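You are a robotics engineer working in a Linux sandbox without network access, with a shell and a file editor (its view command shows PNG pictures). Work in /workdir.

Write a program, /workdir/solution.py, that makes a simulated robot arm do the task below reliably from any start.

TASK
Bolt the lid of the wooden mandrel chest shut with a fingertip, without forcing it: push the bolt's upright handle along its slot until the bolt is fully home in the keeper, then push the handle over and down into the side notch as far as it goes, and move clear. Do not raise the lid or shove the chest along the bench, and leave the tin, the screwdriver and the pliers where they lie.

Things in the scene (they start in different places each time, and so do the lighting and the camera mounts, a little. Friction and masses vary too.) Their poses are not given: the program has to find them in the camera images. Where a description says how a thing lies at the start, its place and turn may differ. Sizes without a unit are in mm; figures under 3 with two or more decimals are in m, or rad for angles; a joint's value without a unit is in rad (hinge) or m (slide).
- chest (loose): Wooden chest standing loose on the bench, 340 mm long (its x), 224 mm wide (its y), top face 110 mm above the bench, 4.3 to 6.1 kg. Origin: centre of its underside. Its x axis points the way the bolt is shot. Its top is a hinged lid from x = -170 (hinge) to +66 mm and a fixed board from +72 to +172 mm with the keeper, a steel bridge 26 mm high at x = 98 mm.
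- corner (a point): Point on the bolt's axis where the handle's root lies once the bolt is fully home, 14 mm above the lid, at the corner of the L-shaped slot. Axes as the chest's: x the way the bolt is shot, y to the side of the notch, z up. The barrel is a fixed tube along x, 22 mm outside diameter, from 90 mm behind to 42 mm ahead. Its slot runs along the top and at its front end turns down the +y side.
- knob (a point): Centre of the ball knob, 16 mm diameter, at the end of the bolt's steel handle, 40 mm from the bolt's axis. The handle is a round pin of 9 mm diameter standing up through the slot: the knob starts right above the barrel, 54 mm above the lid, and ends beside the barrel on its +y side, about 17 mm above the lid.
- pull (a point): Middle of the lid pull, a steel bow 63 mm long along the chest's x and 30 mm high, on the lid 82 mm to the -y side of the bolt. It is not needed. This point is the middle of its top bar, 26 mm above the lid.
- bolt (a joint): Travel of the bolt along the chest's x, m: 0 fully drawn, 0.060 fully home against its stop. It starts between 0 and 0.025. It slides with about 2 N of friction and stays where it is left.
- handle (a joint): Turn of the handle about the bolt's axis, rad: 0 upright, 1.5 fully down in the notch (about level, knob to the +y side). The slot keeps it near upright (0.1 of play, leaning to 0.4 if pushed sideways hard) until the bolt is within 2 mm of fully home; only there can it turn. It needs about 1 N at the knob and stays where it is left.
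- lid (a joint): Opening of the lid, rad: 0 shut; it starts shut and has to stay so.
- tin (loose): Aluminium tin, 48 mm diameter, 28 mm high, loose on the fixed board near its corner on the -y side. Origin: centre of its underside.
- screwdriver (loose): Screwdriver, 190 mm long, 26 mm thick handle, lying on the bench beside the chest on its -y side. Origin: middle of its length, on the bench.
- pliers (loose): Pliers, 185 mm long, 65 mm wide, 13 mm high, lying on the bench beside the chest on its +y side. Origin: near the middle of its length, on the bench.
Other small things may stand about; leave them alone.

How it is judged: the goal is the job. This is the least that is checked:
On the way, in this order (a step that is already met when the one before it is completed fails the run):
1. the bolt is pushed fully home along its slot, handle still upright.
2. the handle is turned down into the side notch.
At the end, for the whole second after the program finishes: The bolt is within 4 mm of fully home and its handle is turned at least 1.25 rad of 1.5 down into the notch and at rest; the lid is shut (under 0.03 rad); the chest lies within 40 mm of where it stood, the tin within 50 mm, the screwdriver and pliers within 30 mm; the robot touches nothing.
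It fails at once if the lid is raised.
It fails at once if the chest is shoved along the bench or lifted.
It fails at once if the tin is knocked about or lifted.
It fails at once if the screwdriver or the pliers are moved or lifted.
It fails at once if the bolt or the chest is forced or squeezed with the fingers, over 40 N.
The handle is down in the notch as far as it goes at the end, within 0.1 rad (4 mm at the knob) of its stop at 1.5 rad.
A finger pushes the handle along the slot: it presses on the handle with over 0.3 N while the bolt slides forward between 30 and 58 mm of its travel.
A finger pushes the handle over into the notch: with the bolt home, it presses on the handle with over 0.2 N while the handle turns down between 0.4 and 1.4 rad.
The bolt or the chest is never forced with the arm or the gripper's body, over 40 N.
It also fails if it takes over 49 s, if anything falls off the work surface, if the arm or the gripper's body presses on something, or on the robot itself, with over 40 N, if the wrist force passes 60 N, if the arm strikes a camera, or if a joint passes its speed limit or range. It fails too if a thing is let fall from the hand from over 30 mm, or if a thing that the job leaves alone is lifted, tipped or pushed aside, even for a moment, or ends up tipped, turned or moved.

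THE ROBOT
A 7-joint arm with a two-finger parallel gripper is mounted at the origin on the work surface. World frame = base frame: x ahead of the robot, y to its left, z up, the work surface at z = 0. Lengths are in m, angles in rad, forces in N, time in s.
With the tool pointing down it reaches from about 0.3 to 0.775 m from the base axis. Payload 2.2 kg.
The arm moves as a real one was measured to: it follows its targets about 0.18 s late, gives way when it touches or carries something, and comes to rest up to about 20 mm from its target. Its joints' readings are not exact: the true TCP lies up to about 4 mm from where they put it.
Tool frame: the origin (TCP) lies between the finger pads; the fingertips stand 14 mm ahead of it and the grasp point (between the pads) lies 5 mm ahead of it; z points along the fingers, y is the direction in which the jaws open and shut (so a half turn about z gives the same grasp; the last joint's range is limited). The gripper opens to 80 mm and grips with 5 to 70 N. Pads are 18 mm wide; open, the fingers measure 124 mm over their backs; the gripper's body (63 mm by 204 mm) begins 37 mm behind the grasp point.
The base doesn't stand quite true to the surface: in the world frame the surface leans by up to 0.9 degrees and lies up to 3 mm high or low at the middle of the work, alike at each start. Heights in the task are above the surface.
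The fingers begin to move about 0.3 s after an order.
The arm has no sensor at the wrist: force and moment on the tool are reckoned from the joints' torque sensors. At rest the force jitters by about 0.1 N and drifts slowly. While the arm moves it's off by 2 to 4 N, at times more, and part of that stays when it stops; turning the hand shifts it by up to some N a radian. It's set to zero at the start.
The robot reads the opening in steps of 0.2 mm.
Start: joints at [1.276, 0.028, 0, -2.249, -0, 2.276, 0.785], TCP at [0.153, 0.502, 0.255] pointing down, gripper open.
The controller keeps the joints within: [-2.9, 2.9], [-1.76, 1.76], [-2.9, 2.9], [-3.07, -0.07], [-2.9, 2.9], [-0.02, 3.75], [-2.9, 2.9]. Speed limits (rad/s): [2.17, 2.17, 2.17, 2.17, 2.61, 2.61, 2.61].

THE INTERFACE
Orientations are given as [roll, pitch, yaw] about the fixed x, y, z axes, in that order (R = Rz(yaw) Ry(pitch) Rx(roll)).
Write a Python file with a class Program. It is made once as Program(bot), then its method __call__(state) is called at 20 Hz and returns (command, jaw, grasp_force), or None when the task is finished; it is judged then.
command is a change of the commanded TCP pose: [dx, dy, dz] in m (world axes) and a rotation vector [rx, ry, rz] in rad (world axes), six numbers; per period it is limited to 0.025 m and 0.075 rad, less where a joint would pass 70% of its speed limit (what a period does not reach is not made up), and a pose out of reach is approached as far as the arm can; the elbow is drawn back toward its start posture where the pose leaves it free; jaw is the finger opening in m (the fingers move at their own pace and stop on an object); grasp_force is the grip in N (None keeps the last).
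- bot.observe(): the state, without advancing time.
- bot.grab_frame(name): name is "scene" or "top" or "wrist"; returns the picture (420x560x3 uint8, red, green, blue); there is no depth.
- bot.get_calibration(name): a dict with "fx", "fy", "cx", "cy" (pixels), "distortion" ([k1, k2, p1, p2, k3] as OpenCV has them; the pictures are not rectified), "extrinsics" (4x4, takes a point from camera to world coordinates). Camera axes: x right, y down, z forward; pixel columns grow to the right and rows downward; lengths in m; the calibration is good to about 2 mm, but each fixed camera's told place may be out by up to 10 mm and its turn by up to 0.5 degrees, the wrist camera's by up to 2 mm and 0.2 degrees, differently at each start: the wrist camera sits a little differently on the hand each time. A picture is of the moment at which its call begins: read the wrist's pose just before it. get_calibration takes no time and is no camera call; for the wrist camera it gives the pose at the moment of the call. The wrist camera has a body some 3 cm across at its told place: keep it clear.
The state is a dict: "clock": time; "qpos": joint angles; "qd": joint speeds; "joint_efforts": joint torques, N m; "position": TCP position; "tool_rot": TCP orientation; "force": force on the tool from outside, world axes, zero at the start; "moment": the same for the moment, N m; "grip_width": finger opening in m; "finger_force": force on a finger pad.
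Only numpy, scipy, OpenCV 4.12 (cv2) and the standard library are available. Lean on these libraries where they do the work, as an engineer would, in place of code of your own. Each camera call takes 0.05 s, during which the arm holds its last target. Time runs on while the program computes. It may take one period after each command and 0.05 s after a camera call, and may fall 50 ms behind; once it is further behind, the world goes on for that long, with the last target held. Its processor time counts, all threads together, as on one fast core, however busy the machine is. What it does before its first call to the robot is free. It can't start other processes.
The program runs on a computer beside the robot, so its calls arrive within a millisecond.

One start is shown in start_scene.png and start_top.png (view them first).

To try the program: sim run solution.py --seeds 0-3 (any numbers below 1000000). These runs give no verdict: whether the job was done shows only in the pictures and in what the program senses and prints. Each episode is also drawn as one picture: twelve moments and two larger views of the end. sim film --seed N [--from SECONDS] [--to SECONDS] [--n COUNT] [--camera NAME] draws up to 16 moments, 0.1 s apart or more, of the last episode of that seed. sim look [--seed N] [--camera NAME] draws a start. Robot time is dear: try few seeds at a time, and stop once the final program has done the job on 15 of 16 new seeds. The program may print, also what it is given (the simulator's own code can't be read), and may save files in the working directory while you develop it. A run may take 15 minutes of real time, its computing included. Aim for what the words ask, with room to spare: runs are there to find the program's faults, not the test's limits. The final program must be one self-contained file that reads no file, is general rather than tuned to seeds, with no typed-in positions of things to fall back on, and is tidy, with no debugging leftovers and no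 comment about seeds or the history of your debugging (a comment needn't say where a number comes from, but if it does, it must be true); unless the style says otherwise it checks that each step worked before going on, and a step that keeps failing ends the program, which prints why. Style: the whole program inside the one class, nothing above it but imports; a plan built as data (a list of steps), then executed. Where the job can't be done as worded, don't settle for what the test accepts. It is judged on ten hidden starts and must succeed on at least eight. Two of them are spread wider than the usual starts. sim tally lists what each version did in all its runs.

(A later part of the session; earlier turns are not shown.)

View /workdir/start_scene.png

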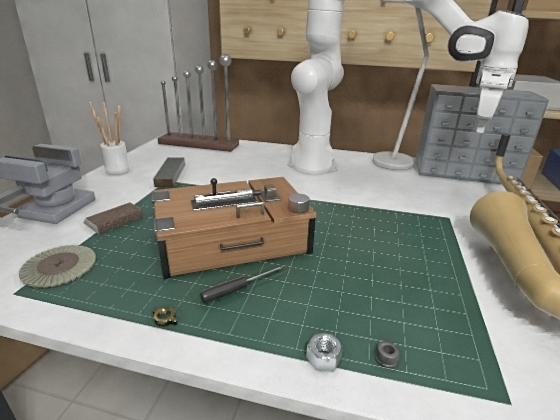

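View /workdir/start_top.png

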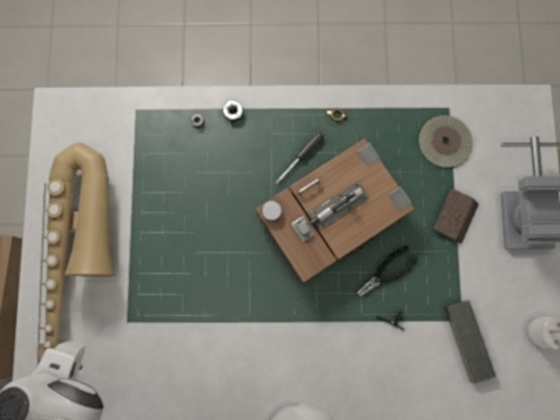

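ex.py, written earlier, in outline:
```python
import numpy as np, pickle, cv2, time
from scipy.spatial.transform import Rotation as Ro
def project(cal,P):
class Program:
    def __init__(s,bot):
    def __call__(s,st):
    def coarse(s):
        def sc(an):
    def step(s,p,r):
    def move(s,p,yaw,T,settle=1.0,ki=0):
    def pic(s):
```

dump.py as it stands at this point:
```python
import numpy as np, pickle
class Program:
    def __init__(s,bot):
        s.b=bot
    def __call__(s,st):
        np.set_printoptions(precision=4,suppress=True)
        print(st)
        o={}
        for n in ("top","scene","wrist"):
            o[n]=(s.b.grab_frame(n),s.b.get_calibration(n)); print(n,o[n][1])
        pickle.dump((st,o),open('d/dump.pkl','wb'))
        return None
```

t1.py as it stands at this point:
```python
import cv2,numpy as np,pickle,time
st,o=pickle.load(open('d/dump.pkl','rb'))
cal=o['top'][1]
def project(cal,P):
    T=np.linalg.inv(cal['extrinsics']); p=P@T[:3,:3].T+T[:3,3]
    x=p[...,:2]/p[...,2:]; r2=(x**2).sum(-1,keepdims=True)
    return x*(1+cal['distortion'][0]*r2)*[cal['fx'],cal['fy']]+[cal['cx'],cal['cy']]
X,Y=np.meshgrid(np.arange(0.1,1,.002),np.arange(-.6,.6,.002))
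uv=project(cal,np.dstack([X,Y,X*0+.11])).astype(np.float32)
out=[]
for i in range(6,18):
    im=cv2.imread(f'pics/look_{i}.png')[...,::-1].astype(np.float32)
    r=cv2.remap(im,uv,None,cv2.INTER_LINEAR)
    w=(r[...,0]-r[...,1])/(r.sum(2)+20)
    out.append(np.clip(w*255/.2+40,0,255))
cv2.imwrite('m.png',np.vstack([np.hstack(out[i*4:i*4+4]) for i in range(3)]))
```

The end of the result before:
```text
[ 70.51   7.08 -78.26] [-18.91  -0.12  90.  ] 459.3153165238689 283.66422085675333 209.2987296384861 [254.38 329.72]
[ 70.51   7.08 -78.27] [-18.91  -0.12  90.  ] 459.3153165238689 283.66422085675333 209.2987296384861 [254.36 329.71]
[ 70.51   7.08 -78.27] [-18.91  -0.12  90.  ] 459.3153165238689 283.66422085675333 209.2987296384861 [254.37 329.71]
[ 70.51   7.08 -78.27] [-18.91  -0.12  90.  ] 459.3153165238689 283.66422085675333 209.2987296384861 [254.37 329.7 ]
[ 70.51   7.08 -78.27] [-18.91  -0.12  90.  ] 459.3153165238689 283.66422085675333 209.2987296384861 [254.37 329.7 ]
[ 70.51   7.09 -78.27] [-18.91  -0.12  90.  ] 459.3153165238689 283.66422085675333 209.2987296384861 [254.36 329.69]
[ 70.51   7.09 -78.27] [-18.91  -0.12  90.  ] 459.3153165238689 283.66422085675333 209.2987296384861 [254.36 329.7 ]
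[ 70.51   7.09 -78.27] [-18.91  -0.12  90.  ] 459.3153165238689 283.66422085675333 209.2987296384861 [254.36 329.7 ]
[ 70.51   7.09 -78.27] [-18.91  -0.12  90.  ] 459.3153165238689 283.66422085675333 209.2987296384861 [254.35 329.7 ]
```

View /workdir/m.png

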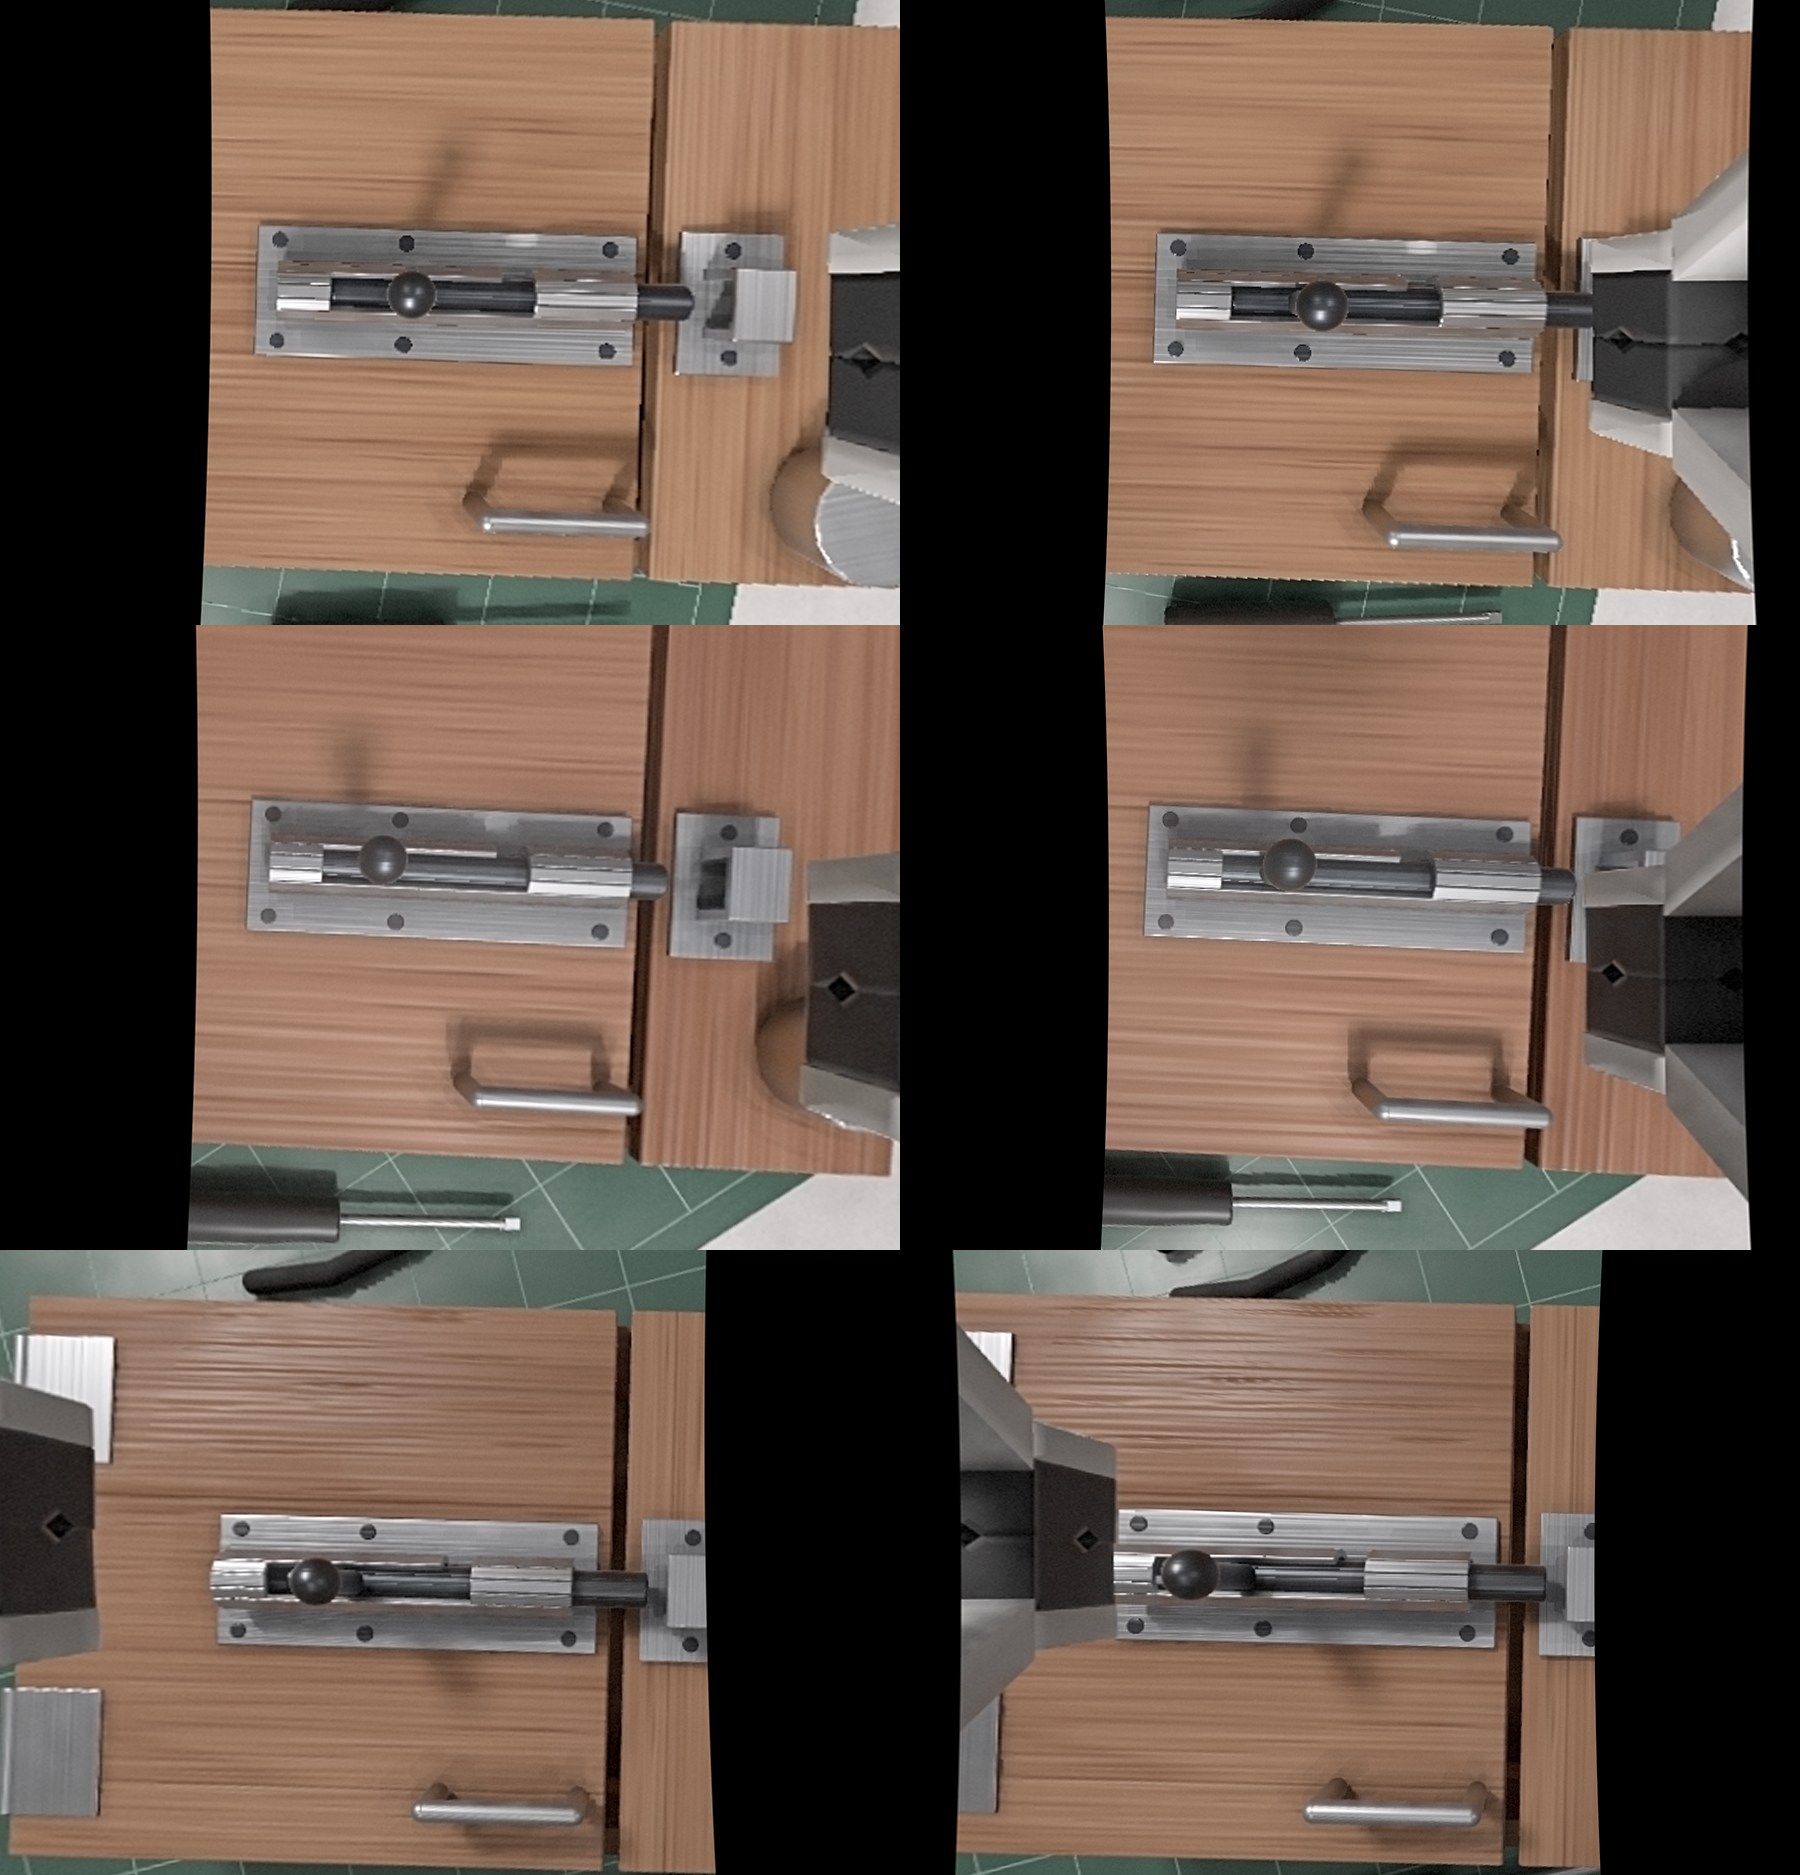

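```bash
cd /workdir; cat > t4.py <<'E'
import pickle,glob,cv2,numpy as np,time
from ex import project,Ro
from scipy.optimize import least_squares
from scipy.ndimage import map_coordinates, gaussian_filter1d
np.set_printoptions(precision=2,suppress=True,linewidth=200)
def W(pose,P): return pose[:3]+P@Ro.from_euler('z',pose[3]).as_matrix().T
def samp(im,uv): return map_coordinates(im,[uv[...,1],uv[...,0]],order=1,cval=np.nan)
E=[]
def edge(a,b,n,k,g):
    for p in np.linspace(a,b,k): E.append((*p,*n,g))
for s in(-1,1):
    edge((-.09,s*.026,-.011),(.045,s*.026,-.011),(0,s,0),16,0+(s>0))
    edge((-.098,s*.016,-.011),(-.098,s*.022,-.011),(-1,0,0),6,2)
    edge((.052,s*.016,-.011),(.052,s*.022,-.011),(1,0,0),6,3)
    edge((-.09,s*.112,-.014),(.05,s*.112,-.014),(0,-s,0),12,4+(s>0))
E=np.array(E);P=E[:,:3];N=E[:,3:6];G=E[:,6]
for f in sorted(glob.glob('d/ex_*')):
    log,pics,(x,y,a)=pickle.load(open(f,'rb'))
    for im,cal,st in pics[:2]:
        t=time.time()
        r=cv2.GaussianBlur(im.astype(np.float32),(0,0),.8); w=(r[...,0]-r[...,1])/(r.sum(2)+20)
        pose=np.array([x,y,.124,a])
        for span in(.022,.008,.003):
            s=np.arange(-span,span,.00025)
            uv=project(cal,W(pose,P[:,None]+s[:,None]*N[:,None]))
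            g=np.nan_to_num(gaussian_filter1d(np.clip(samp(w,uv),0,.1),3,order=1))
            k=g.argmax(1); ok=g.max(1)>.003
            seen=uv[np.arange(len(P)),k][ok]
            n=(uv[:,-1]-uv[:,0])[ok]; n/=np.linalg.norm(n,axis=1,keepdims=True)
            res=lambda p:((seen-project(cal,W(p,P[ok])))*n).sum(1)
            o=least_squares(res,pose,loss='soft_l1',x_scale=[1,1,1,10]); pose=o.x
        g_=cv2.GaussianBlur(np.log(im.astype(np.float32).mean(2)+10),(0,0),.7)
        T,A=np.meshgrid(np.arange(-.066,.006,.0005),np.arange(-.2,1.7,.015))
        C=np.stack([T,.04*np.sin(A),.04*np.cos(A)],-1).reshape(-1,3); C=W(pose,C)
        cam=cal['extrinsics'][:3,3]
        c=project(cal,C); rad=cal['fx']*.008/((C-cam)@cal['extrinsics'][:3,2])
        ph=np.linspace(0,2*np.pi,24,endpoint=False); d=np.c_[np.cos(ph),np.sin(ph)]
        ring=lambda k:samp(g_,c[:,None]+(rad*k)[:,None,None]*d)
        sc=np.nan_to_num(np.clip(ring(1.15)-ring(.85),-.3,.3).mean(1)); b=sc.argmax()
        far=np.linalg.norm(c-c[b],axis=1)>8
        print(pose*1e3,ok.sum(),np.array([np.median(o.fun[G[ok]==i]) for i in range(6)]),np.abs(o.fun).mean().round(2),'knob',T.flat[b].round(4),A.flat[b].round(2),sc[b].round(2),sc[far].max().round(2),round(time.time()-t,3))
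E
python3 t4.py
```

```text
[ 464.33 -139.97  123.61 3265.42] 80 [ 0.4  -0.73  0.07  0.01  1.02 -0.91] 0.65 knob -0.0445 -0.02 0.19 0.18 0.074
[ 464.47 -136.92  123.81 3268.11] 80 [ 0.08 -0.77 -0.02  0.17  0.77 -0.73] 0.59 knob -0.0445 -0.02 0.22 0.19 0.062
[ 510.69  199.27  127.15 4049.24] 11 [nan  0.  0. nan nan nan] 0.0 knob -0.0515 0.43 0.21 0.16 0.063
[ 517.4   193.11  129.4  4223.49] 27 [-0.48 -1.15 -0.29 -0.22 -1.18 -1.83] 1.44 knob -0.0525 0.34 0.22 0.18 0.063
[ 644.59  -32.13  124.54 5965.78] 80 [-0.37  0.39 -0.01  0.04 -0.76  1.1 ] 0.51 knob -0.04 0.03 0.2 0.17 0.06
[ 644.94  -29.91  125.03 5965.66] 68 [-0.41  0.12   nan  0.17 -0.67  1.98] 0.65 knob -0.0405 0.03 0.25 0.18 0.06
numpy/_core/fromnumeric.py:3860: RuntimeWarning: Mean of empty slice.
  return _methods._mean(a, axis=axis, dtype=dtype,
numpy/_core/_methods.py:144: RuntimeWarning: invalid value encountered in scalar divide
  ret = ret.dtype.type(ret / rcount)
```

```bash
cd /workdir; python3 - <<'E'
s=open('t4.py').read()
s=s.replace("    for im,cal,st in pics[:2]:","    pose=np.array([x,y,.124,a]) if a<4 or a>5 else np.array([.505,.192,.124,4.06])\n    for im,cal,st in pics:").replace("        pose=np.array([x,y,.124,a])\n","")
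a=s.index("        ring=");b=s.index("        far=")
s=s[:a]+"""        uv=(c[:,None]+rad[:,None,None]*d).astype(np.float32)
        gx,gy=[cv2.remap(cv2.Sobel(g_,cv2.CV_32F,*k)/8,uv,None,cv2.INTER_LINEAR) for k in((1,0),(0,1))]
        gr=gx*d[:,0]+gy*d[:,1]; gt=gy*d[:,0]-gx*d[:,1]
        sc=((np.maximum(gr,0)**2-gt**2)/(gr**2+gt**2+.02**2)).mean(1); b=sc.argmax()
"""+s[b:]
s=s.replace("round(time.time()-t,3))","round(time.time()-t,3),W(pose,np.array([T.flat[b],.04*np.sin(A.flat[b]),.04*np.cos(A.flat[b])]))*1e3)").replace("in(.022,.008,.003)","in(.022,.008,.003)")
open('t4.py','w').write(s)
E
python3 t4.py 2>/dev/null
```

```text
[ 464.33 -139.97  123.61 3265.42] 80 [ 0.4  -0.73  0.07  0.01  1.02 -0.91] 0.65 knob -0.044 -0.03 0.51 0.3 0.045 [ 507.82 -133.15  163.59]
[ 464.47 -136.91  123.83 3267.99] 80 [ 0.21 -0.89 -0.07  0.21  0.85 -0.78] 0.59 knob -0.045 -0.03 0.53 0.27 0.037 [ 508.94 -129.85  163.81]
[ 464.89 -134.37  123.68 3274.75] 61 [ 0.11 -0.89  0.     nan  0.56 -0.53] 0.83 knob -0.044 -0.03 0.65 0.24 0.035 [ 508.31 -127.14  163.66]
[ 464.96 -133.12  124.05 3275.37] 42 [-0.28 -0.93 -0.02   nan  1.21 -0.32] 0.97 knob -0.049 0.07 0.26 0.2 0.032 [ 513.9  -129.35  163.95]
[ 464.9  -134.81  123.14 3274.23] 57 [ 0.06 -0.58  0.11  2.05  1.01 -1.74] 0.72 knob -0.044 -0.02 0.64 0.25 0.034 [ 508.41 -128.2   163.13]
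[ 465.96 -134.74  123.73 3268.82] 49 [-0.59 -0.63   nan  0.08   nan  0.  ] 0.61 knob -0.0445 -0.03 0.82 0.32 0.035 [ 509.93 -127.7   163.71]
[ 524.04  189.05  125.74 4051.31] 80 [ 0.56 -0.72 -0.18 -0.2   0.75 -2.  ] 0.73 knob -0.0525 -0.02 0.53 0.28 0.044 [555.64 230.98 165.73]
[ 522.87  191.13  125.59 4056.16] 75 [ 0.46 -0.43  0.02 -0.13  0.64 -1.93] 0.6 knob -0.052 -0.0 0.58 0.25 0.037 [554.44 232.45 165.59]
[ 521.7   193.26  125.7  4059.43] 58 [ 0.05 -0.56 -0.12   nan  0.36 -1.66] 0.6 knob -0.051 0.01 0.56 0.22 0.037 [553.01 233.53 165.7 ]
[ 520.78  193.9   125.13 4058.53] 40 [-0.03 -0.04  0.07   nan  0.07 -3.49] 0.53 knob -0.057 0.06 0.21 0.19 0.036 [557.2  237.81 165.07]
[ 521.97  192.75  125.21 4057.4 ] 54 [-0.14 -0.24  0.59  0.87  1.07   nan] 0.64 knob -0.0515 -0.02 0.48 0.29 0.045 [552.71 234.08 165.21]
[ 527.12  199.14  125.8  4053.85] 42 [-0.12 -0.58   nan  0.02   nan -0.83] 0.69 knob -0.045 -0.02 0.5 0.25 0.047 [554.02 235.22 165.79]
[ 644.59  -32.13  124.54 5965.78] 80 [-0.37  0.39 -0.01  0.04 -0.76  1.1 ] 0.51 knob -0.0395 0.03 0.58 0.26 0.045 [607.37 -18.85 164.52]
[ 644.96  -29.92  125.12 5965.93] 68 [-0.49  0.21   nan  0.06 -0.72  2.01] 0.65 knob -0.0395 0.03 0.59 0.14 0.038 [607.74 -16.65 165.1 ]
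[ 644.82  -28.99  123.82 5973.02] 60 [-0.65  0.5   0.78  0.05 -1.78  1.58] 1.0 knob -0.04 0.03 0.67 0.49 0.043 [607.03 -15.83 163.81]
[ 644.46  -29.08  124.44 5974.95] 42 [-0.15 -0.08  0.     nan -1.17  1.42] 0.35 knob -0.0385 0.01 0.6 0.3 0.044 [607.89 -17.02 164.44]
[ 645.1   -27.56  124.12 5976.06] 56 [-0.58  0.07   nan -0.16 -1.17  0.87] 0.72 knob -0.046 0.37 0.32 0.31 0.039 [605.62   0.14 161.41]
[ 644.04  -27.38  123.94 5968.96] 52 [0.1  0.    nan 0.04  nan 0.28] 0.44 knob -0.0405 -0.0 0.53 0.33 0.035 [605.46 -15.05 163.94]
```

```bash
cd /workdir; python3 - <<'E'
s=open('t4.py').read()
s=s.replace("Ro.from_euler('z',pose[3])","Ro.from_euler('zxy',pose[3:])").replace(".124,a])",".124,a,0,0])").replace("4.06])","4.06,0,0])").replace("[1,1,1,10]","[1,1,1,10,10,10]").replace("in pics:","in pics[:3]:")
s=s.replace("        print(pose*1e3,","        Rc=Ro.from_euler('zxy',pose[3:]).as_matrix(); print('tipframe',(st['position']-Ro.from_euler('z',pose[3]).as_matrix()@Rc.T@(st['position']-pose[:3]))*1e3,st['qpos'])\n        print(pose*1e3,")
open('t5.py','w').write(s)
E
python3 t5.py 2>/dev/null
```

```text
tipframe [ 463.18 -132.76  123.62] [ 0.08 -0.17 -0.33 -2.24 -0.08  2.08  0.44]
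[ 464.24 -139.09  123.8  3262.43  -29.55   -4.96] 80 [-0.2  -0.34 -0.03 -0.01 -0.11  0.08] 0.26 knob -0.044 0.01 0.48 0.26 0.062 [ 507.77 -133.    163.85]
tipframe [ 464.62 -134.17  123.71] [-0.11 -0.06 -0.15 -2.31 -0.01  2.25  0.38]
[ 464.47 -136.4   123.8  3266.35  -15.24    1.04] 80 [-0.39 -0.06 -0.05  0.03 -0.23 -0.02] 0.32 knob -0.045 -0.0 0.52 0.29 0.042 [ 509.13 -129.99  163.66]
tipframe [ 465.02 -132.35  123.36] [-0.18  0.09 -0.06 -2.27  0.01  2.37  0.38]
[ 464.79 -133.66  123.58 3269.63  -13.7     2.39] 61 [-0.11 -0.32 -0.     nan  0.02 -0.07] 0.47 knob -0.0435 -0.0 0.69 0.25 0.045 [ 508.   -127.36  163.39]
tipframe [517.7  193.62 125.19] [ 0.61  0.01 -0.21 -2.05 -0.01  2.07  0.26]
[ 523.32  189.63  125.94 4049.8   -18.92  -26.71] 80 [-0.03 -0.01 -0.2  -0.18 -0.35 -0.25] 0.19 knob -0.052 0.06 0.5 0.27 0.043 [555.98 230.02 166.01]
tipframe [518.44 192.34 125.91] [ 0.49  0.11 -0.09 -2.11  0.01  2.21  0.22]
[ 522.17  191.43  126.21 4051.58   -6.36  -26.14] 78 [-0.5  -0.39  0.05  0.08 -0.19 -0.22] 0.41 knob -0.0535 0.03 0.54 0.25 0.044 [554.74 233.31 166.8 ]
tipframe [520.05 193.79 126.09] [ 0.47  0.24 -0.04 -2.06  0.02  2.31  0.24]
[ 521.29  193.59  126.04 4055.82   -2.2   -13.38] 58 [-0.56 -0.38  0.05   nan -0.07 -0.17] 0.32 knob -0.052 0.03 0.55 0.23 0.048 [553.29 234.25 166.37]
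tipframe [647.59 -27.45 123.98] [ 0.21  0.28 -0.27 -1.71  0.09  1.99  0.97]
[ 644.87  -31.55  124.08 5964.52  -19.49   12.96] 80 [ 0.04  0.01  0.01  0.07 -0.06  0.09] 0.19 knob -0.04 -0.0 0.54 0.22 0.042 [607.34 -18.43 164.32]
tipframe [646.77 -27.64 124.37] [ 0.07  0.34 -0.11 -1.77  0.04  2.11  1.02]
[ 645.09  -29.51  124.42 5965.01  -12.95   11.63] 68 [-0.02 -0.09   nan -0.03  0.03  0.04] 0.39 knob -0.04 -0.0 0.59 0.14 0.048 [607.5  -16.67 164.7 ]
tipframe [645.22 -27.2  123.87] [ 0.03  0.31 -0.06 -1.95  0.02  2.27  1.04]
[ 644.88  -28.62  123.98 5969.79  -14.86    3.51] 60 [-0.05 -0.12 -0.   -0.    0.07  0.08] 0.4 knob -0.04 -0.0 0.67 0.47 0.049 [606.91 -15.89 163.93]
```

```bash
cd /workdir; cat > solution.py <<'E'
from collections import deque

import cv2
import numpy as np
from scipy.ndimage import gaussian_filter1d, map_coordinates
from scipy.optimize import least_squares
from scipy.spatial.transform import Rotation


class Program:
    """Shoots the chest's bolt and turns its handle down with the tips of the shut fingers.

    Unless called "world", points are in the bolt frame: origin at the corner of the slot,
    x the way the bolt is shot, y toward the notch, z up. Units are m, rad, N and s.
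    """

    class StepFailed(Exception):
        """A step did not do what it should; the message says why."""

    # The bolt.
    AXIS_HEIGHT = 0.124
    LID_Z, PLATE_Z = -0.014, -0.011
    TRAVEL = 0.060
    HANDLE, KNOB_RADIUS, PIN_RADIUS = 0.040, 0.008, 0.0045
    DOWN_ANGLE = 1.5
    IN_NOTCH_ANGLE = 0.5

    # The chest's top as rectangles (x from, x to, y from, y to).
    TOP = (-0.178, 0.164, -0.112, 0.112)
    PLATE = (-0.098, 0.052, -0.026, 0.026)
    KEEPER = (0.070, 0.110, -0.028, 0.028)
    HINGES = ((-0.178, -0.144, -0.100, -0.050), (-0.178, -0.144, 0.050, 0.100))
    WOOD_REDNESS = 0.055

    # The block that the shut fingertips make.
    TIP_AHEAD, TIP_HALF_X, TIP_HALF_Y = 0.014, 0.009, 0.014
    GRIP_FORCE = 20.0

    # Heights of the fingertips over the bolt's axis.
    SURVEY_Z, INSPECT_Z, HOVER_Z, SLIDE_Z, TIP_OVER_Z = 0.195, 0.160, 0.064, 0.030, 0.020

    # Motion and touch.
    PERIOD, ARM_LAG = 0.05, 0.20
    TRIM_RATE, TURN_TRIM_RATE, MAX_TRIM, FEEDBACK = 3.0, 0.8, 0.03, 0.5
    PUSH_SPEED, CREEP_SPEED = 0.022, 0.010
    STOP_FORCE, JAM_FORCE = 5.0, 9.0
    STOP_WINDOW = 0.006
    MAX_TRIES, TIME_LIMIT = 3, 47.5

    def __init__(self, bot):
        self.bot = bot
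        self.state = bot.observe()
        self.ref = self.state["position"].copy()    # where the TCP should be, world
        self.ref_yaw = self.state["tool_rot"][2]
        self.lagged = np.r_[self.ref, self.ref_yaw]  # the reference as late as the arm follows it
        self.trim = np.zeros(6)                      # integral correction for sag and friction
        self.target = self.ref.copy(), self.pointing_down(self.ref_yaw)
        self.corner = self.yaw = None                # the bolt frame in the world
        self.facing = None                           # +1: the camera is on the fingers' +x side
        self.knob_x = self.angle = None

        # Each step: name, action, when it is needed, and the step to resume from if it fails.
        always = lambda: True
        upright = lambda: self.angle < self.IN_NOTCH_ANGLE
        self.plan = [
            ("find the chest", self.find_chest, always, "find the chest"),
            ("survey the bolt", self.survey_bolt, always, "survey the bolt"),
            ("aim at the knob", self.aim_at_knob, upright, "survey the bolt"),
            ("slide the bolt home", self.slide_home, upright, "survey the bolt"),
            ("tip the handle over", self.tip_over, upright, "survey the bolt"),
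            ("press the handle down", self.press_down, always, "survey the bolt"),
            ("move clear and inspect", self.inspect, always, "survey the bolt"),
        ]
        self.commands = self.execute()

    def __call__(self, state):
        self.state = state
        if state["clock"] > self.TIME_LIMIT:
            print("Giving up: out of time.")
            return None
        command = next(self.commands, None)
        return None if command is None else (command, 0.0, self.GRIP_FORCE)

    def execute(self):
        names = [step[0] for step in self.plan]
        failures = dict.fromkeys(names, 0)
        index = 0
        while index < len(self.plan):
            name, action, needed, resume_from = self.plan[index]
            try:
                if needed():
                    yield from action()
                index += 1
            except self.StepFailed as why:
                failures[name] += 1
                print(f"Step '{name}' failed: {why}.")
                yield from self.rise()
                if failures[name] == self.MAX_TRIES:
                    print(f"Giving up: '{name}' failed {self.MAX_TRIES} times.")
                    return
                index = names.index(resume_from)
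        print(f"Bolted: the handle is seen {self.angle:.2f} rad down in the notch.")

    def require(self, condition, why):
        if not condition:
            raise self.StepFailed(why)

    # ------------------------------------------------------------------ steps

    def find_chest(self):
        """Places the chest roughly from the top camera, and lifts the hand for the way there."""
        image, camera = self.look("top")
        self.corner, self.yaw = self.match_top(
            image, camera, centre=(0.55, 0.0), reach=0.45, cell=0.005,
            yaws=np.radians(np.arange(0, 360, 5)))
        # Of the two hand turns that line up with the bolt, take the one nearer the middle of
        # the last joint's range.
        middle = np.arctan2(self.corner[1], self.corner[0]) + np.pi / 4
        half_turns = round((self.yaw - middle) / np.pi)
        self.hand_turn = -half_turns * np.pi
        self.facing = -1 if half_turns % 2 else 1
        lifted = np.r_[self.ref[:2], self.AXIS_HEIGHT + self.SURVEY_Z + self.TIP_AHEAD]
        yield from self.move_world(lifted, self.ref_yaw, speed=0.15)

    def survey_bolt(self):
        """Measures the bolt frame and the handle with the wrist camera."""
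        yield from self.move(self.view_point(self.SURVEY_Z), speed=0.22)
        yield from self.wait(0.6)
        image, camera = self.look("wrist")
        self.corner, self.yaw = self.match_top(
            image, camera, centre=self.corner[:2], reach=0.06, cell=0.003,
            yaws=self.yaw + np.radians(np.arange(-8, 9, 2)))
        self.read_bolt(image, camera)

    def aim_at_knob(self):
        """Looks at the knob from close by, which cancels most of the arm's error of place."""
        knob = self.knob_at(self.knob_x, self.angle)
        yield from self.move([knob[0] - 0.026 * self.facing, 0, self.HOVER_Z], speed=0.12)
        yield from self.settle()
        image, camera = self.look("wrist")
        steps = np.arange(-0.012, 0.012, 0.0004)
        shifts = np.stack(np.meshgrid(steps, steps, [0.0]), -1).reshape(-1, 3)
        self.corner = self.corner + shifts[self.find_ball(image, camera, self.to_world(knob) + shifts)]

    def slide_home(self):
        """Comes down behind the knob and pushes it along the slot until the stop is felt."""
        touch = self.TIP_HALF_X + self.KNOB_RADIUS
        behind = self.knob_x - touch - 0.010
        yield from self.move([behind, 0, self.HOVER_Z], speed=0.08)
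        yield from self.settle()
        yield from self.push([[behind, 0, self.SLIDE_Z]], speed=0.04)
        yield from self.settle()
        yield from self.push_to_stop([[-touch - self.STOP_WINDOW, 0, self.SLIDE_Z]], [1, 0, 0])
        self.knob_x = self.tip()[0] + touch

    def tip_over(self):
        """Goes round the knob and pushes it sideways, until it can be pressed from above."""
        lean = 0.85
        behind = self.knob_x - self.TIP_HALF_X - self.KNOB_RADIUS - 0.009
        beside = -self.TIP_HALF_Y - self.KNOB_RADIUS - 0.009
        end = self.TIP_OVER_Z * np.tan(lean) - self.PIN_RADIUS / np.cos(lean) - self.TIP_HALF_Y
        yield from self.push([[behind, 0, self.SLIDE_Z], [behind, beside, self.SLIDE_Z],
                              [self.knob_x - 0.002, beside, self.TIP_OVER_Z]], speed=0.04)
        yield from self.settle()
        # The slight forward slant lets the finger's drag hold the bolt against its stop.
        yield from self.push([[self.knob_x + 0.002, end, self.TIP_OVER_Z]], self.PUSH_SPEED)
        yield from self.wait(0.2)
        self.require(self.tip()[1] > end - 0.004, "the handle did not give way")
        self.angle = lean
        yield from self.move([self.knob_x, end - 0.004, self.HOVER_Z - 0.012], speed=0.06)

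    def press_down(self):
        """Rolls the knob down its arc under the fingertips until the stop is felt."""
        last = self.DOWN_ANGLE - self.STOP_WINDOW / self.HANDLE
        arc = [self.knob_at(self.knob_x, angle) + self.KNOB_RADIUS * np.array([0, angle - 1.3, 1])
               for angle in np.linspace(min(self.angle, last) - 0.35, last, 12)]
        yield from self.move([*arc[0][:2], self.HOVER_Z - 0.012], speed=0.10)
        yield from self.settle()
        yield from self.push_to_stop(arc, [0, 0, -1])

    def inspect(self):
        """Lifts off and checks by eye that the handle lies at the bottom of the notch."""
        yield from self.rise()
        yield from self.move(self.view_point(self.INSPECT_Z), speed=0.12)
        yield from self.wait(0.5)
        self.read_bolt(*self.look("wrist"))
        self.require(abs(self.knob_x) < 0.004, f"the bolt is {-1000 * self.knob_x:.0f} mm from home")
        self.require(self.angle > self.DOWN_ANGLE - 0.1, f"the handle stands at {self.angle:.2f} rad")

    # --------------------------------------------------------------- geometry

    @staticmethod
    def pointing_down(yaw):
        return Rotation.from_euler("xyz", [np.pi, 0, yaw])

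    def axes(self):
        return Rotation.from_euler("z", self.yaw).as_matrix()

    def to_world(self, point):
        return self.corner + self.axes() @ point

    def tcp_for(self, tip):
        """World TCP position that puts the fingertips at a point."""
        return self.to_world(tip) + [0, 0, self.TIP_AHEAD]

    def tip(self):
        return (self.state["position"] - [0, 0, self.TIP_AHEAD] - self.corner) @ self.axes()

    def knob_at(self, x, angle):
        return np.stack([x, self.HANDLE * np.sin(angle), self.HANDLE * np.cos(angle)], -1)

    def view_point(self, height):
        """From here the wrist camera has the whole plate in view, clear of the fingers."""
        return [np.mean(self.PLATE[:2]) - 0.010 * self.facing, -0.010, height]

    # ----------------------------------------------------------------- motion

    def servo(self, trim_axes=np.eye(3)):
        """One period's command: the reference plus feedback along the given world axes."""
        error = trim_axes @ (self.lagged[:3] - self.state["position"])
        tool = Rotation.from_euler("xyz", self.state["tool_rot"])
        turn_error = (self.pointing_down(self.lagged[3]) * tool.inv()).as_rotvec()
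        self.trim += self.PERIOD * np.r_[self.TRIM_RATE * error, self.TURN_TRIM_RATE * turn_error]
        self.trim = np.clip(self.trim, -self.MAX_TRIM, self.MAX_TRIM)
        self.lagged += (np.r_[self.ref, self.ref_yaw] - self.lagged) * self.PERIOD / self.ARM_LAG

        position = self.ref + self.trim[:3] + self.FEEDBACK * error
        rotation = Rotation.from_rotvec(self.trim[3:]) * self.pointing_down(self.ref_yaw)
        shift = position - self.target[0]
        shift *= min(1.0, 0.024 / max(np.linalg.norm(shift), 1e-9))
        turn = (rotation * self.target[1].inv()).as_rotvec()
        self.target = self.target[0] + shift, rotation
        return np.r_[shift, turn]

    def wait(self, seconds):
        for _ in range(round(seconds / self.PERIOD)):
            yield self.servo()

    def settle(self):
        yield from self.wait(0.2)
        for _ in range(round(1.0 / self.PERIOD)):
            if np.linalg.norm(self.ref - self.state["position"]) < 0.0012:
                return
            yield self.servo()
        self.require(np.linalg.norm(self.ref - self.state["position"]) < 0.004,
                     "the arm does not reach its place")

    def move_world(self, position, yaw, speed):
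        """A smooth straight move through free space, at the given mean speed."""
        start, start_yaw = self.ref, self.ref_yaw
        seconds = max(np.linalg.norm(position - start) / speed, abs(yaw - start_yaw) / 0.7, 0.3)
        for t in np.linspace(0, 1, round(seconds / self.PERIOD) + 1)[1:]:
            share = t * t * (3 - 2 * t)
            self.ref = start + share * (position - start)
            self.ref_yaw = start_yaw + share * (yaw - start_yaw)
            yield self.servo()

    def move(self, tip, speed):
        yield from self.move_world(self.tcp_for(tip), self.yaw + self.hand_turn, speed)

    def rise(self):
        """Straight up to where the fingers pass over everything on the chest."""
        clear = self.AXIS_HEIGHT + self.HOVER_Z + self.TIP_AHEAD
        yield from self.move_world(np.r_[self.ref[:2], max(self.ref[2], clear)], self.ref_yaw, 0.08)

    def relax(self):
        """Drops the reference's lead over the arm, and with it the contact force."""
        self.ref = self.state["position"].copy()
        self.lagged[:3] = self.ref

    def push(self, tips, speed):
        """Follows straight legs, giving up if something resists. Returns the latest force."""
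        forces = deque([self.state["force"]], maxlen=round(1.0 / self.PERIOD))
        for tip in tips:
            start, end = self.ref, self.tcp_for(tip)
            length = np.linalg.norm(end - start)
            for point in np.linspace(start, end, max(round(length / speed / self.PERIOD), 1) + 1)[1:]:
                self.ref = point
                yield self.servo()
                resistance = (np.median(forces, 0) - self.state["force"]) @ (end - start) / length
                if resistance > self.JAM_FORCE:
                    self.relax()
                    raise self.StepFailed(f"the fingers met {resistance:.0f} N on the way")
                forces.append(self.state["force"])
        return np.median(list(forces)[-8:], 0)

    def push_to_stop(self, tips, direction):
        """Follows a path that ends just short of a stop, then creeps on until the stop is felt."""
        free_force = yield from self.push(tips, self.PUSH_SPEED)
        direction = self.axes() @ direction
        across = np.eye(3) - np.outer(direction, direction)
        start = self.ref
        depths = deque(maxlen=4)
        for _ in range(round(3.5 / self.PERIOD)):
            self.ref = self.ref + direction * self.CREEP_SPEED * self.PERIOD
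            yield self.servo(across)
            depths.append((self.state["position"] - start) @ direction)
            resistance = (free_force - self.state["force"]) @ direction
            stalled = len(depths) == depths.maxlen and depths[-1] - depths[0] < 0.0006
            if resistance > (self.STOP_FORCE if stalled else self.JAM_FORCE):
                self.relax()
                self.require(depths[-1] > 0, "the handle stuck short of its stop")
                return
            if depths[-1] > 2.3 * self.STOP_WINDOW:
                break
        self.relax()
        raise self.StepFailed("no stop was felt")

    # ----------------------------------------------------------------- vision

    def look(self, name):
        """A picture and its calibration; the wrist's is cut off where the fingers begin."""
        camera = self.bot.get_calibration(name)
        image = self.bot.grab_frame(name).astype(np.float32)
        if name == "wrist":
            tool = Rotation.from_euler("xyz", self.state["tool_rot"])
            edge = self.state["position"] + tool.apply([self.TIP_HALF_X, 0, self.TIP_AHEAD])
            image = image[:int(self.project(camera, edge)[1])]
        return image, camera

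    @staticmethod
    def project(camera, points):
        """Pixels of world points; the lens model is held constant well outside the picture."""
        pose = camera["extrinsics"]
        local = (points - pose[:3, 3]) @ pose[:3, :3]
        flat = local[..., :2] / local[..., 2:]
        k1, k2, _, _, k3 = camera["distortion"]
        r2 = np.minimum((flat ** 2).sum(-1, keepdims=True), 1.5)
        flat = flat * (1 + r2 * (k1 + r2 * (k2 + r2 * k3)))
        return flat * [camera["fx"], camera["fy"]] + [camera["cx"], camera["cy"]]

    @staticmethod
    def sample(image, pixels):
        return map_coordinates(image, [pixels[..., 1], pixels[..., 0]], order=1, cval=np.nan)

    @staticmethod
    def redness(image):
        """High on wood, about zero on steel and below zero on the mat, in any light."""
        smooth = cv2.GaussianBlur(image, (0, 0), 0.8)
        return (smooth[..., 0] - smooth[..., 1]) / (smooth.sum(2) + 20)

    def match_top(self, image, camera, centre, reach, cell, yaws):
        """Corner and yaw at which the top's pattern of wood and steel best fits the picture."""
        half = round(0.23 / cell)
        cells = np.arange(-half - round(reach / cell), half + round(reach / cell) + 1) * cell
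        ground = np.stack(np.meshgrid(cells + centre[0], cells + centre[1],
                                      [self.AXIS_HEIGHT + self.LID_Z]), -1)[:, :, 0]
        red = self.sample(self.redness(image), self.project(camera, ground))
        wood = np.nan_to_num(np.clip((red - self.WOOD_REDNESS) / 0.02, -1, 1)).astype(np.float32)

        x, y = np.meshgrid(*[np.arange(-half, half + 1) * cell] * 2)

        def inside(box, margin=0.0):
            return ((x > box[0] - margin) & (x < box[1] + margin)
                    & (y > box[2] - margin) & (y < box[3] + margin))

        pattern = np.zeros(x.shape, np.float32)
        pattern[inside(self.TOP, 0.02)] = -1
        pattern[inside(self.TOP)] = 1
        for box in (self.PLATE, self.KEEPER, *self.HINGES):
            pattern[inside(box)] = -3

        fits = []
        for yaw in yaws:
            turn = cv2.getRotationMatrix2D((half, half), -np.degrees(yaw), 1)
            turned = cv2.warpAffine(pattern, turn, pattern.shape)
            _, score, _, (col, row) = cv2.minMaxLoc(cv2.matchTemplate(wood, turned, cv2.TM_CCORR))
            seen = np.abs(wood[row:row + len(turned), col:col + len(turned)] * turned).sum()
            fits.append((score, seen, row, col, yaw))
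        score, seen, row, col, yaw = max(fits)
        self.require(score > 0.4 * seen, "the chest is not seen")
        return np.r_[ground[row + half, col + half, :2], self.AXIS_HEIGHT], yaw

    def wood_edges(self):
        """Points on the plate's outline and the lid's sides, and their normals into the wood."""
        back, front, _, side = self.PLATE
        lid = self.TOP[3]
        points, normals = [], []
        for s in (-1, 1):
            for start, end, z, normal, count in (
                    ((back + 0.008, s * side), (front - 0.008, s * side), self.PLATE_Z, (0, s), 16),
                    ((back, s * 0.017), (back, s * 0.022), self.PLATE_Z, (-1, 0), 6),
                    ((front, s * 0.017), (front, s * 0.022), self.PLATE_Z, (1, 0), 6),
                    ((back, s * lid), (front, s * lid), self.LID_Z, (0, -s), 14)):
                points += list(np.linspace((*start, z), (*end, z), count))
                normals += [(*normal, 0)] * count
        return np.array(points), np.array(normals)

    @staticmethod
    def place(pose, points):
        """World places of points, for a pose (x, y, z, yaw, tilt about x, tilt about y)."""
        return pose[:3] + points @ Rotation.from_euler("zxy", pose[3:]).as_matrix().T

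    def fit_edges(self, image, camera):
        """Pose of the bolt frame that lays the wood's edges on those in the picture."""
        red = np.clip(self.redness(image), 0, 2 * self.WOOD_REDNESS)
        points, normals = self.wood_edges()
        pose = np.r_[self.corner, self.yaw, 0, 0]
        for span in (0.014, 0.006, 0.003):
            along = np.arange(-span, span, 0.00025)[:, None]
            lines = self.project(camera, self.place(pose, points[:, None] + along * normals[:, None]))
            slope = np.nan_to_num(gaussian_filter1d(self.sample(red, lines), 3, order=1))
            found = slope.max(1) > 0.003
            self.require(found.mean() > 0.6, "too little of the bolt's plate is seen")
            edges = lines[np.arange(len(lines)), slope.argmax(1)][found]
            across = (lines[:, -1] - lines[:, 0])[found]
            across /= np.linalg.norm(across, axis=1, keepdims=True)

            def misfit(trial):
                pixels = self.project(camera, self.place(trial, points[found]))
                return np.r_[((edges - pixels) * across).sum(1), trial[4:] / 0.03]

            fit = least_squares(misfit, pose, loss="soft_l1", x_scale=[1, 1, 1, 10, 10, 10])
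            pose = fit.x
        self.require(np.mean(np.abs(fit.fun) < 1.5) > 0.75 and abs(pose[2] - self.AXIS_HEIGHT) < 0.015,
                     "the bolt's plate does not fit the picture")
        return pose

    def find_ball(self, image, camera, centres):
        """Index of the world point about which the picture best shows the knob's round outline."""
        shade = cv2.GaussianBlur(np.log(image.mean(2) + 10), (0, 0), 0.7)
        pose = camera["extrinsics"]
        radii = camera["fx"] * self.KNOB_RADIUS / ((centres - pose[:3, 3]) @ pose[:3, 2])
        around = np.linspace(0, 2 * np.pi, 32, endpoint=False)
        cos, sin = np.cos(around), np.sin(around)
        rings = self.project(camera, centres)[:, None] + radii[:, None, None] * np.c_[cos, sin]
        dx, dy = (cv2.remap(cv2.Sobel(shade, cv2.CV_32F, *order) / 8, rings.astype(np.float32),
                            None, cv2.INTER_LINEAR) for order in ((1, 0), (0, 1)))
        outward, sideways = dx * cos + dy * sin, dy * cos - dx * sin
        scores = ((np.maximum(outward, 0) ** 2 - sideways ** 2) / (dx ** 2 + dy ** 2 + 0.02 ** 2)).mean(1)
        self.require(scores.max() > 0.3, "the knob is not seen")
        return scores.argmax()

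    def read_bolt(self, image, camera):
        """Updates the bolt frame and the handle's place along the L-shaped slot."""
        pose = self.fit_edges(image, camera)
        self.corner, self.yaw = pose[:3], pose[3]
        x, angle = np.meshgrid(np.arange(-self.TRAVEL - 0.004, 0.005, 0.0005), np.arange(-0.4, 1.7, 0.015))
        possible = (angle < 0.45) | (x > -0.006)
        x, angle = x[possible], angle[possible]
        best = self.find_ball(image, camera, self.place(pose, self.knob_at(x, angle)))
        self.knob_x, self.angle = x[best], angle[best]
E
cat > mkdev.py <<'E'
import sys
s=open('solution.py').read().replace('class Program:','class Base:')
s+='''
import pickle
class Program(Base):
    def __init__(s,bot):
        s.log=[];s.pics=[];s.cur='';s.ev=[]
        super().__init__(bot)
        def wrap(n,a):
            def f():
                s.cur=n
                try: yield from a()
                finally:
                    if s.corner is not None: print('%5.1f %-24s'%(s.state['clock'],n),'corner',(s.corner*1e3).round(1),'yaw %.3f'%s.yaw,s.facing,'tip',(s.tip()*1e3).round(1),'knob',s.knob_x and round(s.knob_x*1e3,1),s.angle and round(s.angle,2))
            return f
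        s.plan=[(n,wrap(n,a),c,r) for n,a,c,r in s.plan]
    def look(s,n):
        im,c=super().look(n); s.pics.append((s.cur,im.astype(np.uint8),c,s.corner,s.yaw)); return im,c
    def __call__(s,st):
        r=super().__call__(st)
        if s.corner is not None:
            A=s.axes()
            s.log.append((s.cur,st['clock'],s.tip(),(s.ref-st['position'])@A,(s.target[0]-st['position'])@A,st['force']@A,st['qpos'],st['grip_width']))
        if r is None:
            n='d/run_%d_%d_%d.pkl'%(s.corner[0]*1e3,s.corner[1]*1e3,s.yaw*100); print(n)
            pickle.dump((s.log,s.pics),open(n,'wb'))
        return r
'''
if len(sys.argv)>1: s+=open(sys.argv[1]).read()
open('dev.py','w').write(s)
E
cat > t6.py <<'E'
import pickle,glob,cv2,numpy as np,time
from solution import Program
st,o=pickle.load(open('d/dump.pkl','rb'))
class B:
    def observe(s): return st
p=Program(B())
for i in range(6,18):
    im=cv2.imread(f'pics/look_{i}.png')[...,::-1].astype(np.float32);t=time.process_time()
    print(p.match_top(im,o['top'][1],(.55,0),.45,.005,np.radians(np.arange(0,360,5))),time.process_time()-t)
for f in sorted(glob.glob('d/ex_*')):
    log,pics,(x,y,a)=pickle.load(open(f,'rb'))
    im,cal,st=pics[0]; im=im[:329].astype(np.float32);t=time.process_time()
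    p.corner,p.yaw=p.match_top(im,cal,(x,y),.06,.003,a+np.radians(np.arange(-8,9,2))); print(p.corner,p.yaw)
    p.read_bolt(im,cal); print(p.corner,p.yaw,p.knob_x,p.angle,time.process_time()-t)
E
python3 t6.py
```

```text
(array([ 0.65 , -0.02 ,  0.124]), np.float64(6.021385919380437)) 0.09310342199999999
(array([0.52 , 0.185, 0.124]), np.float64(4.101523742186674)) 0.09034248000000011
(array([ 0.47 , -0.125,  0.124]), np.float64(3.3161255787892263)) 0.07764791999999998
(array([ 0.495, -0.19 ,  0.124]), np.float64(2.8797932657906435)) 0.07295061400000002
(array([ 0.65 , -0.11 ,  0.124]), np.float64(5.1487212933832724)) 0.07290700599999989
(array([0.55 , 0.035, 0.124]), np.float64(1.3962634015954636)) 0.07894920999999999
(array([0.54 , 0.015, 0.124]), np.float64(3.6651914291880923)) 0.08186089299999999
(array([0.59 , 0.065, 0.124]), np.float64(2.007128639793479)) 0.08679408600000005
(array([0.575, 0.18 , 0.124]), np.float64(4.799655442984406)) 0.09152749000000004
(array([ 0.525, -0.125,  0.124]), np.float64(4.363323129985824)) 0.09336698099999996
(array([0.605, 0.04 , 0.124]), np.float64(5.759586531581287)) 0.09144895100000028
(array([0.53 , 0.085, 0.124]), np.float64(3.5779249665883754)) 0.09231862099999999
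[ 0.46260983 -0.1392139   0.124     ] 3.259335399597995
[ 0.46423768 -0.13914997  0.1237762 ] 3.262684627536614 -0.043999999999999984 0.0050000000000003375 0.07049018699999987
[0.52289536 0.18761069 0.124     ] 4.061862549073642
[0.52340197 0.18962272 0.12589206] 4.050059557739889 -0.05199999999999999 0.035000000000000364 0.059156707000000086
[ 0.64050922 -0.03030267  0.124     ] 5.956821972967265
[ 0.64486857 -0.03157468  0.12410115] 5.964038019900442 -0.03999999999999998 -0.009999999999999676 0.06350992899999985
```

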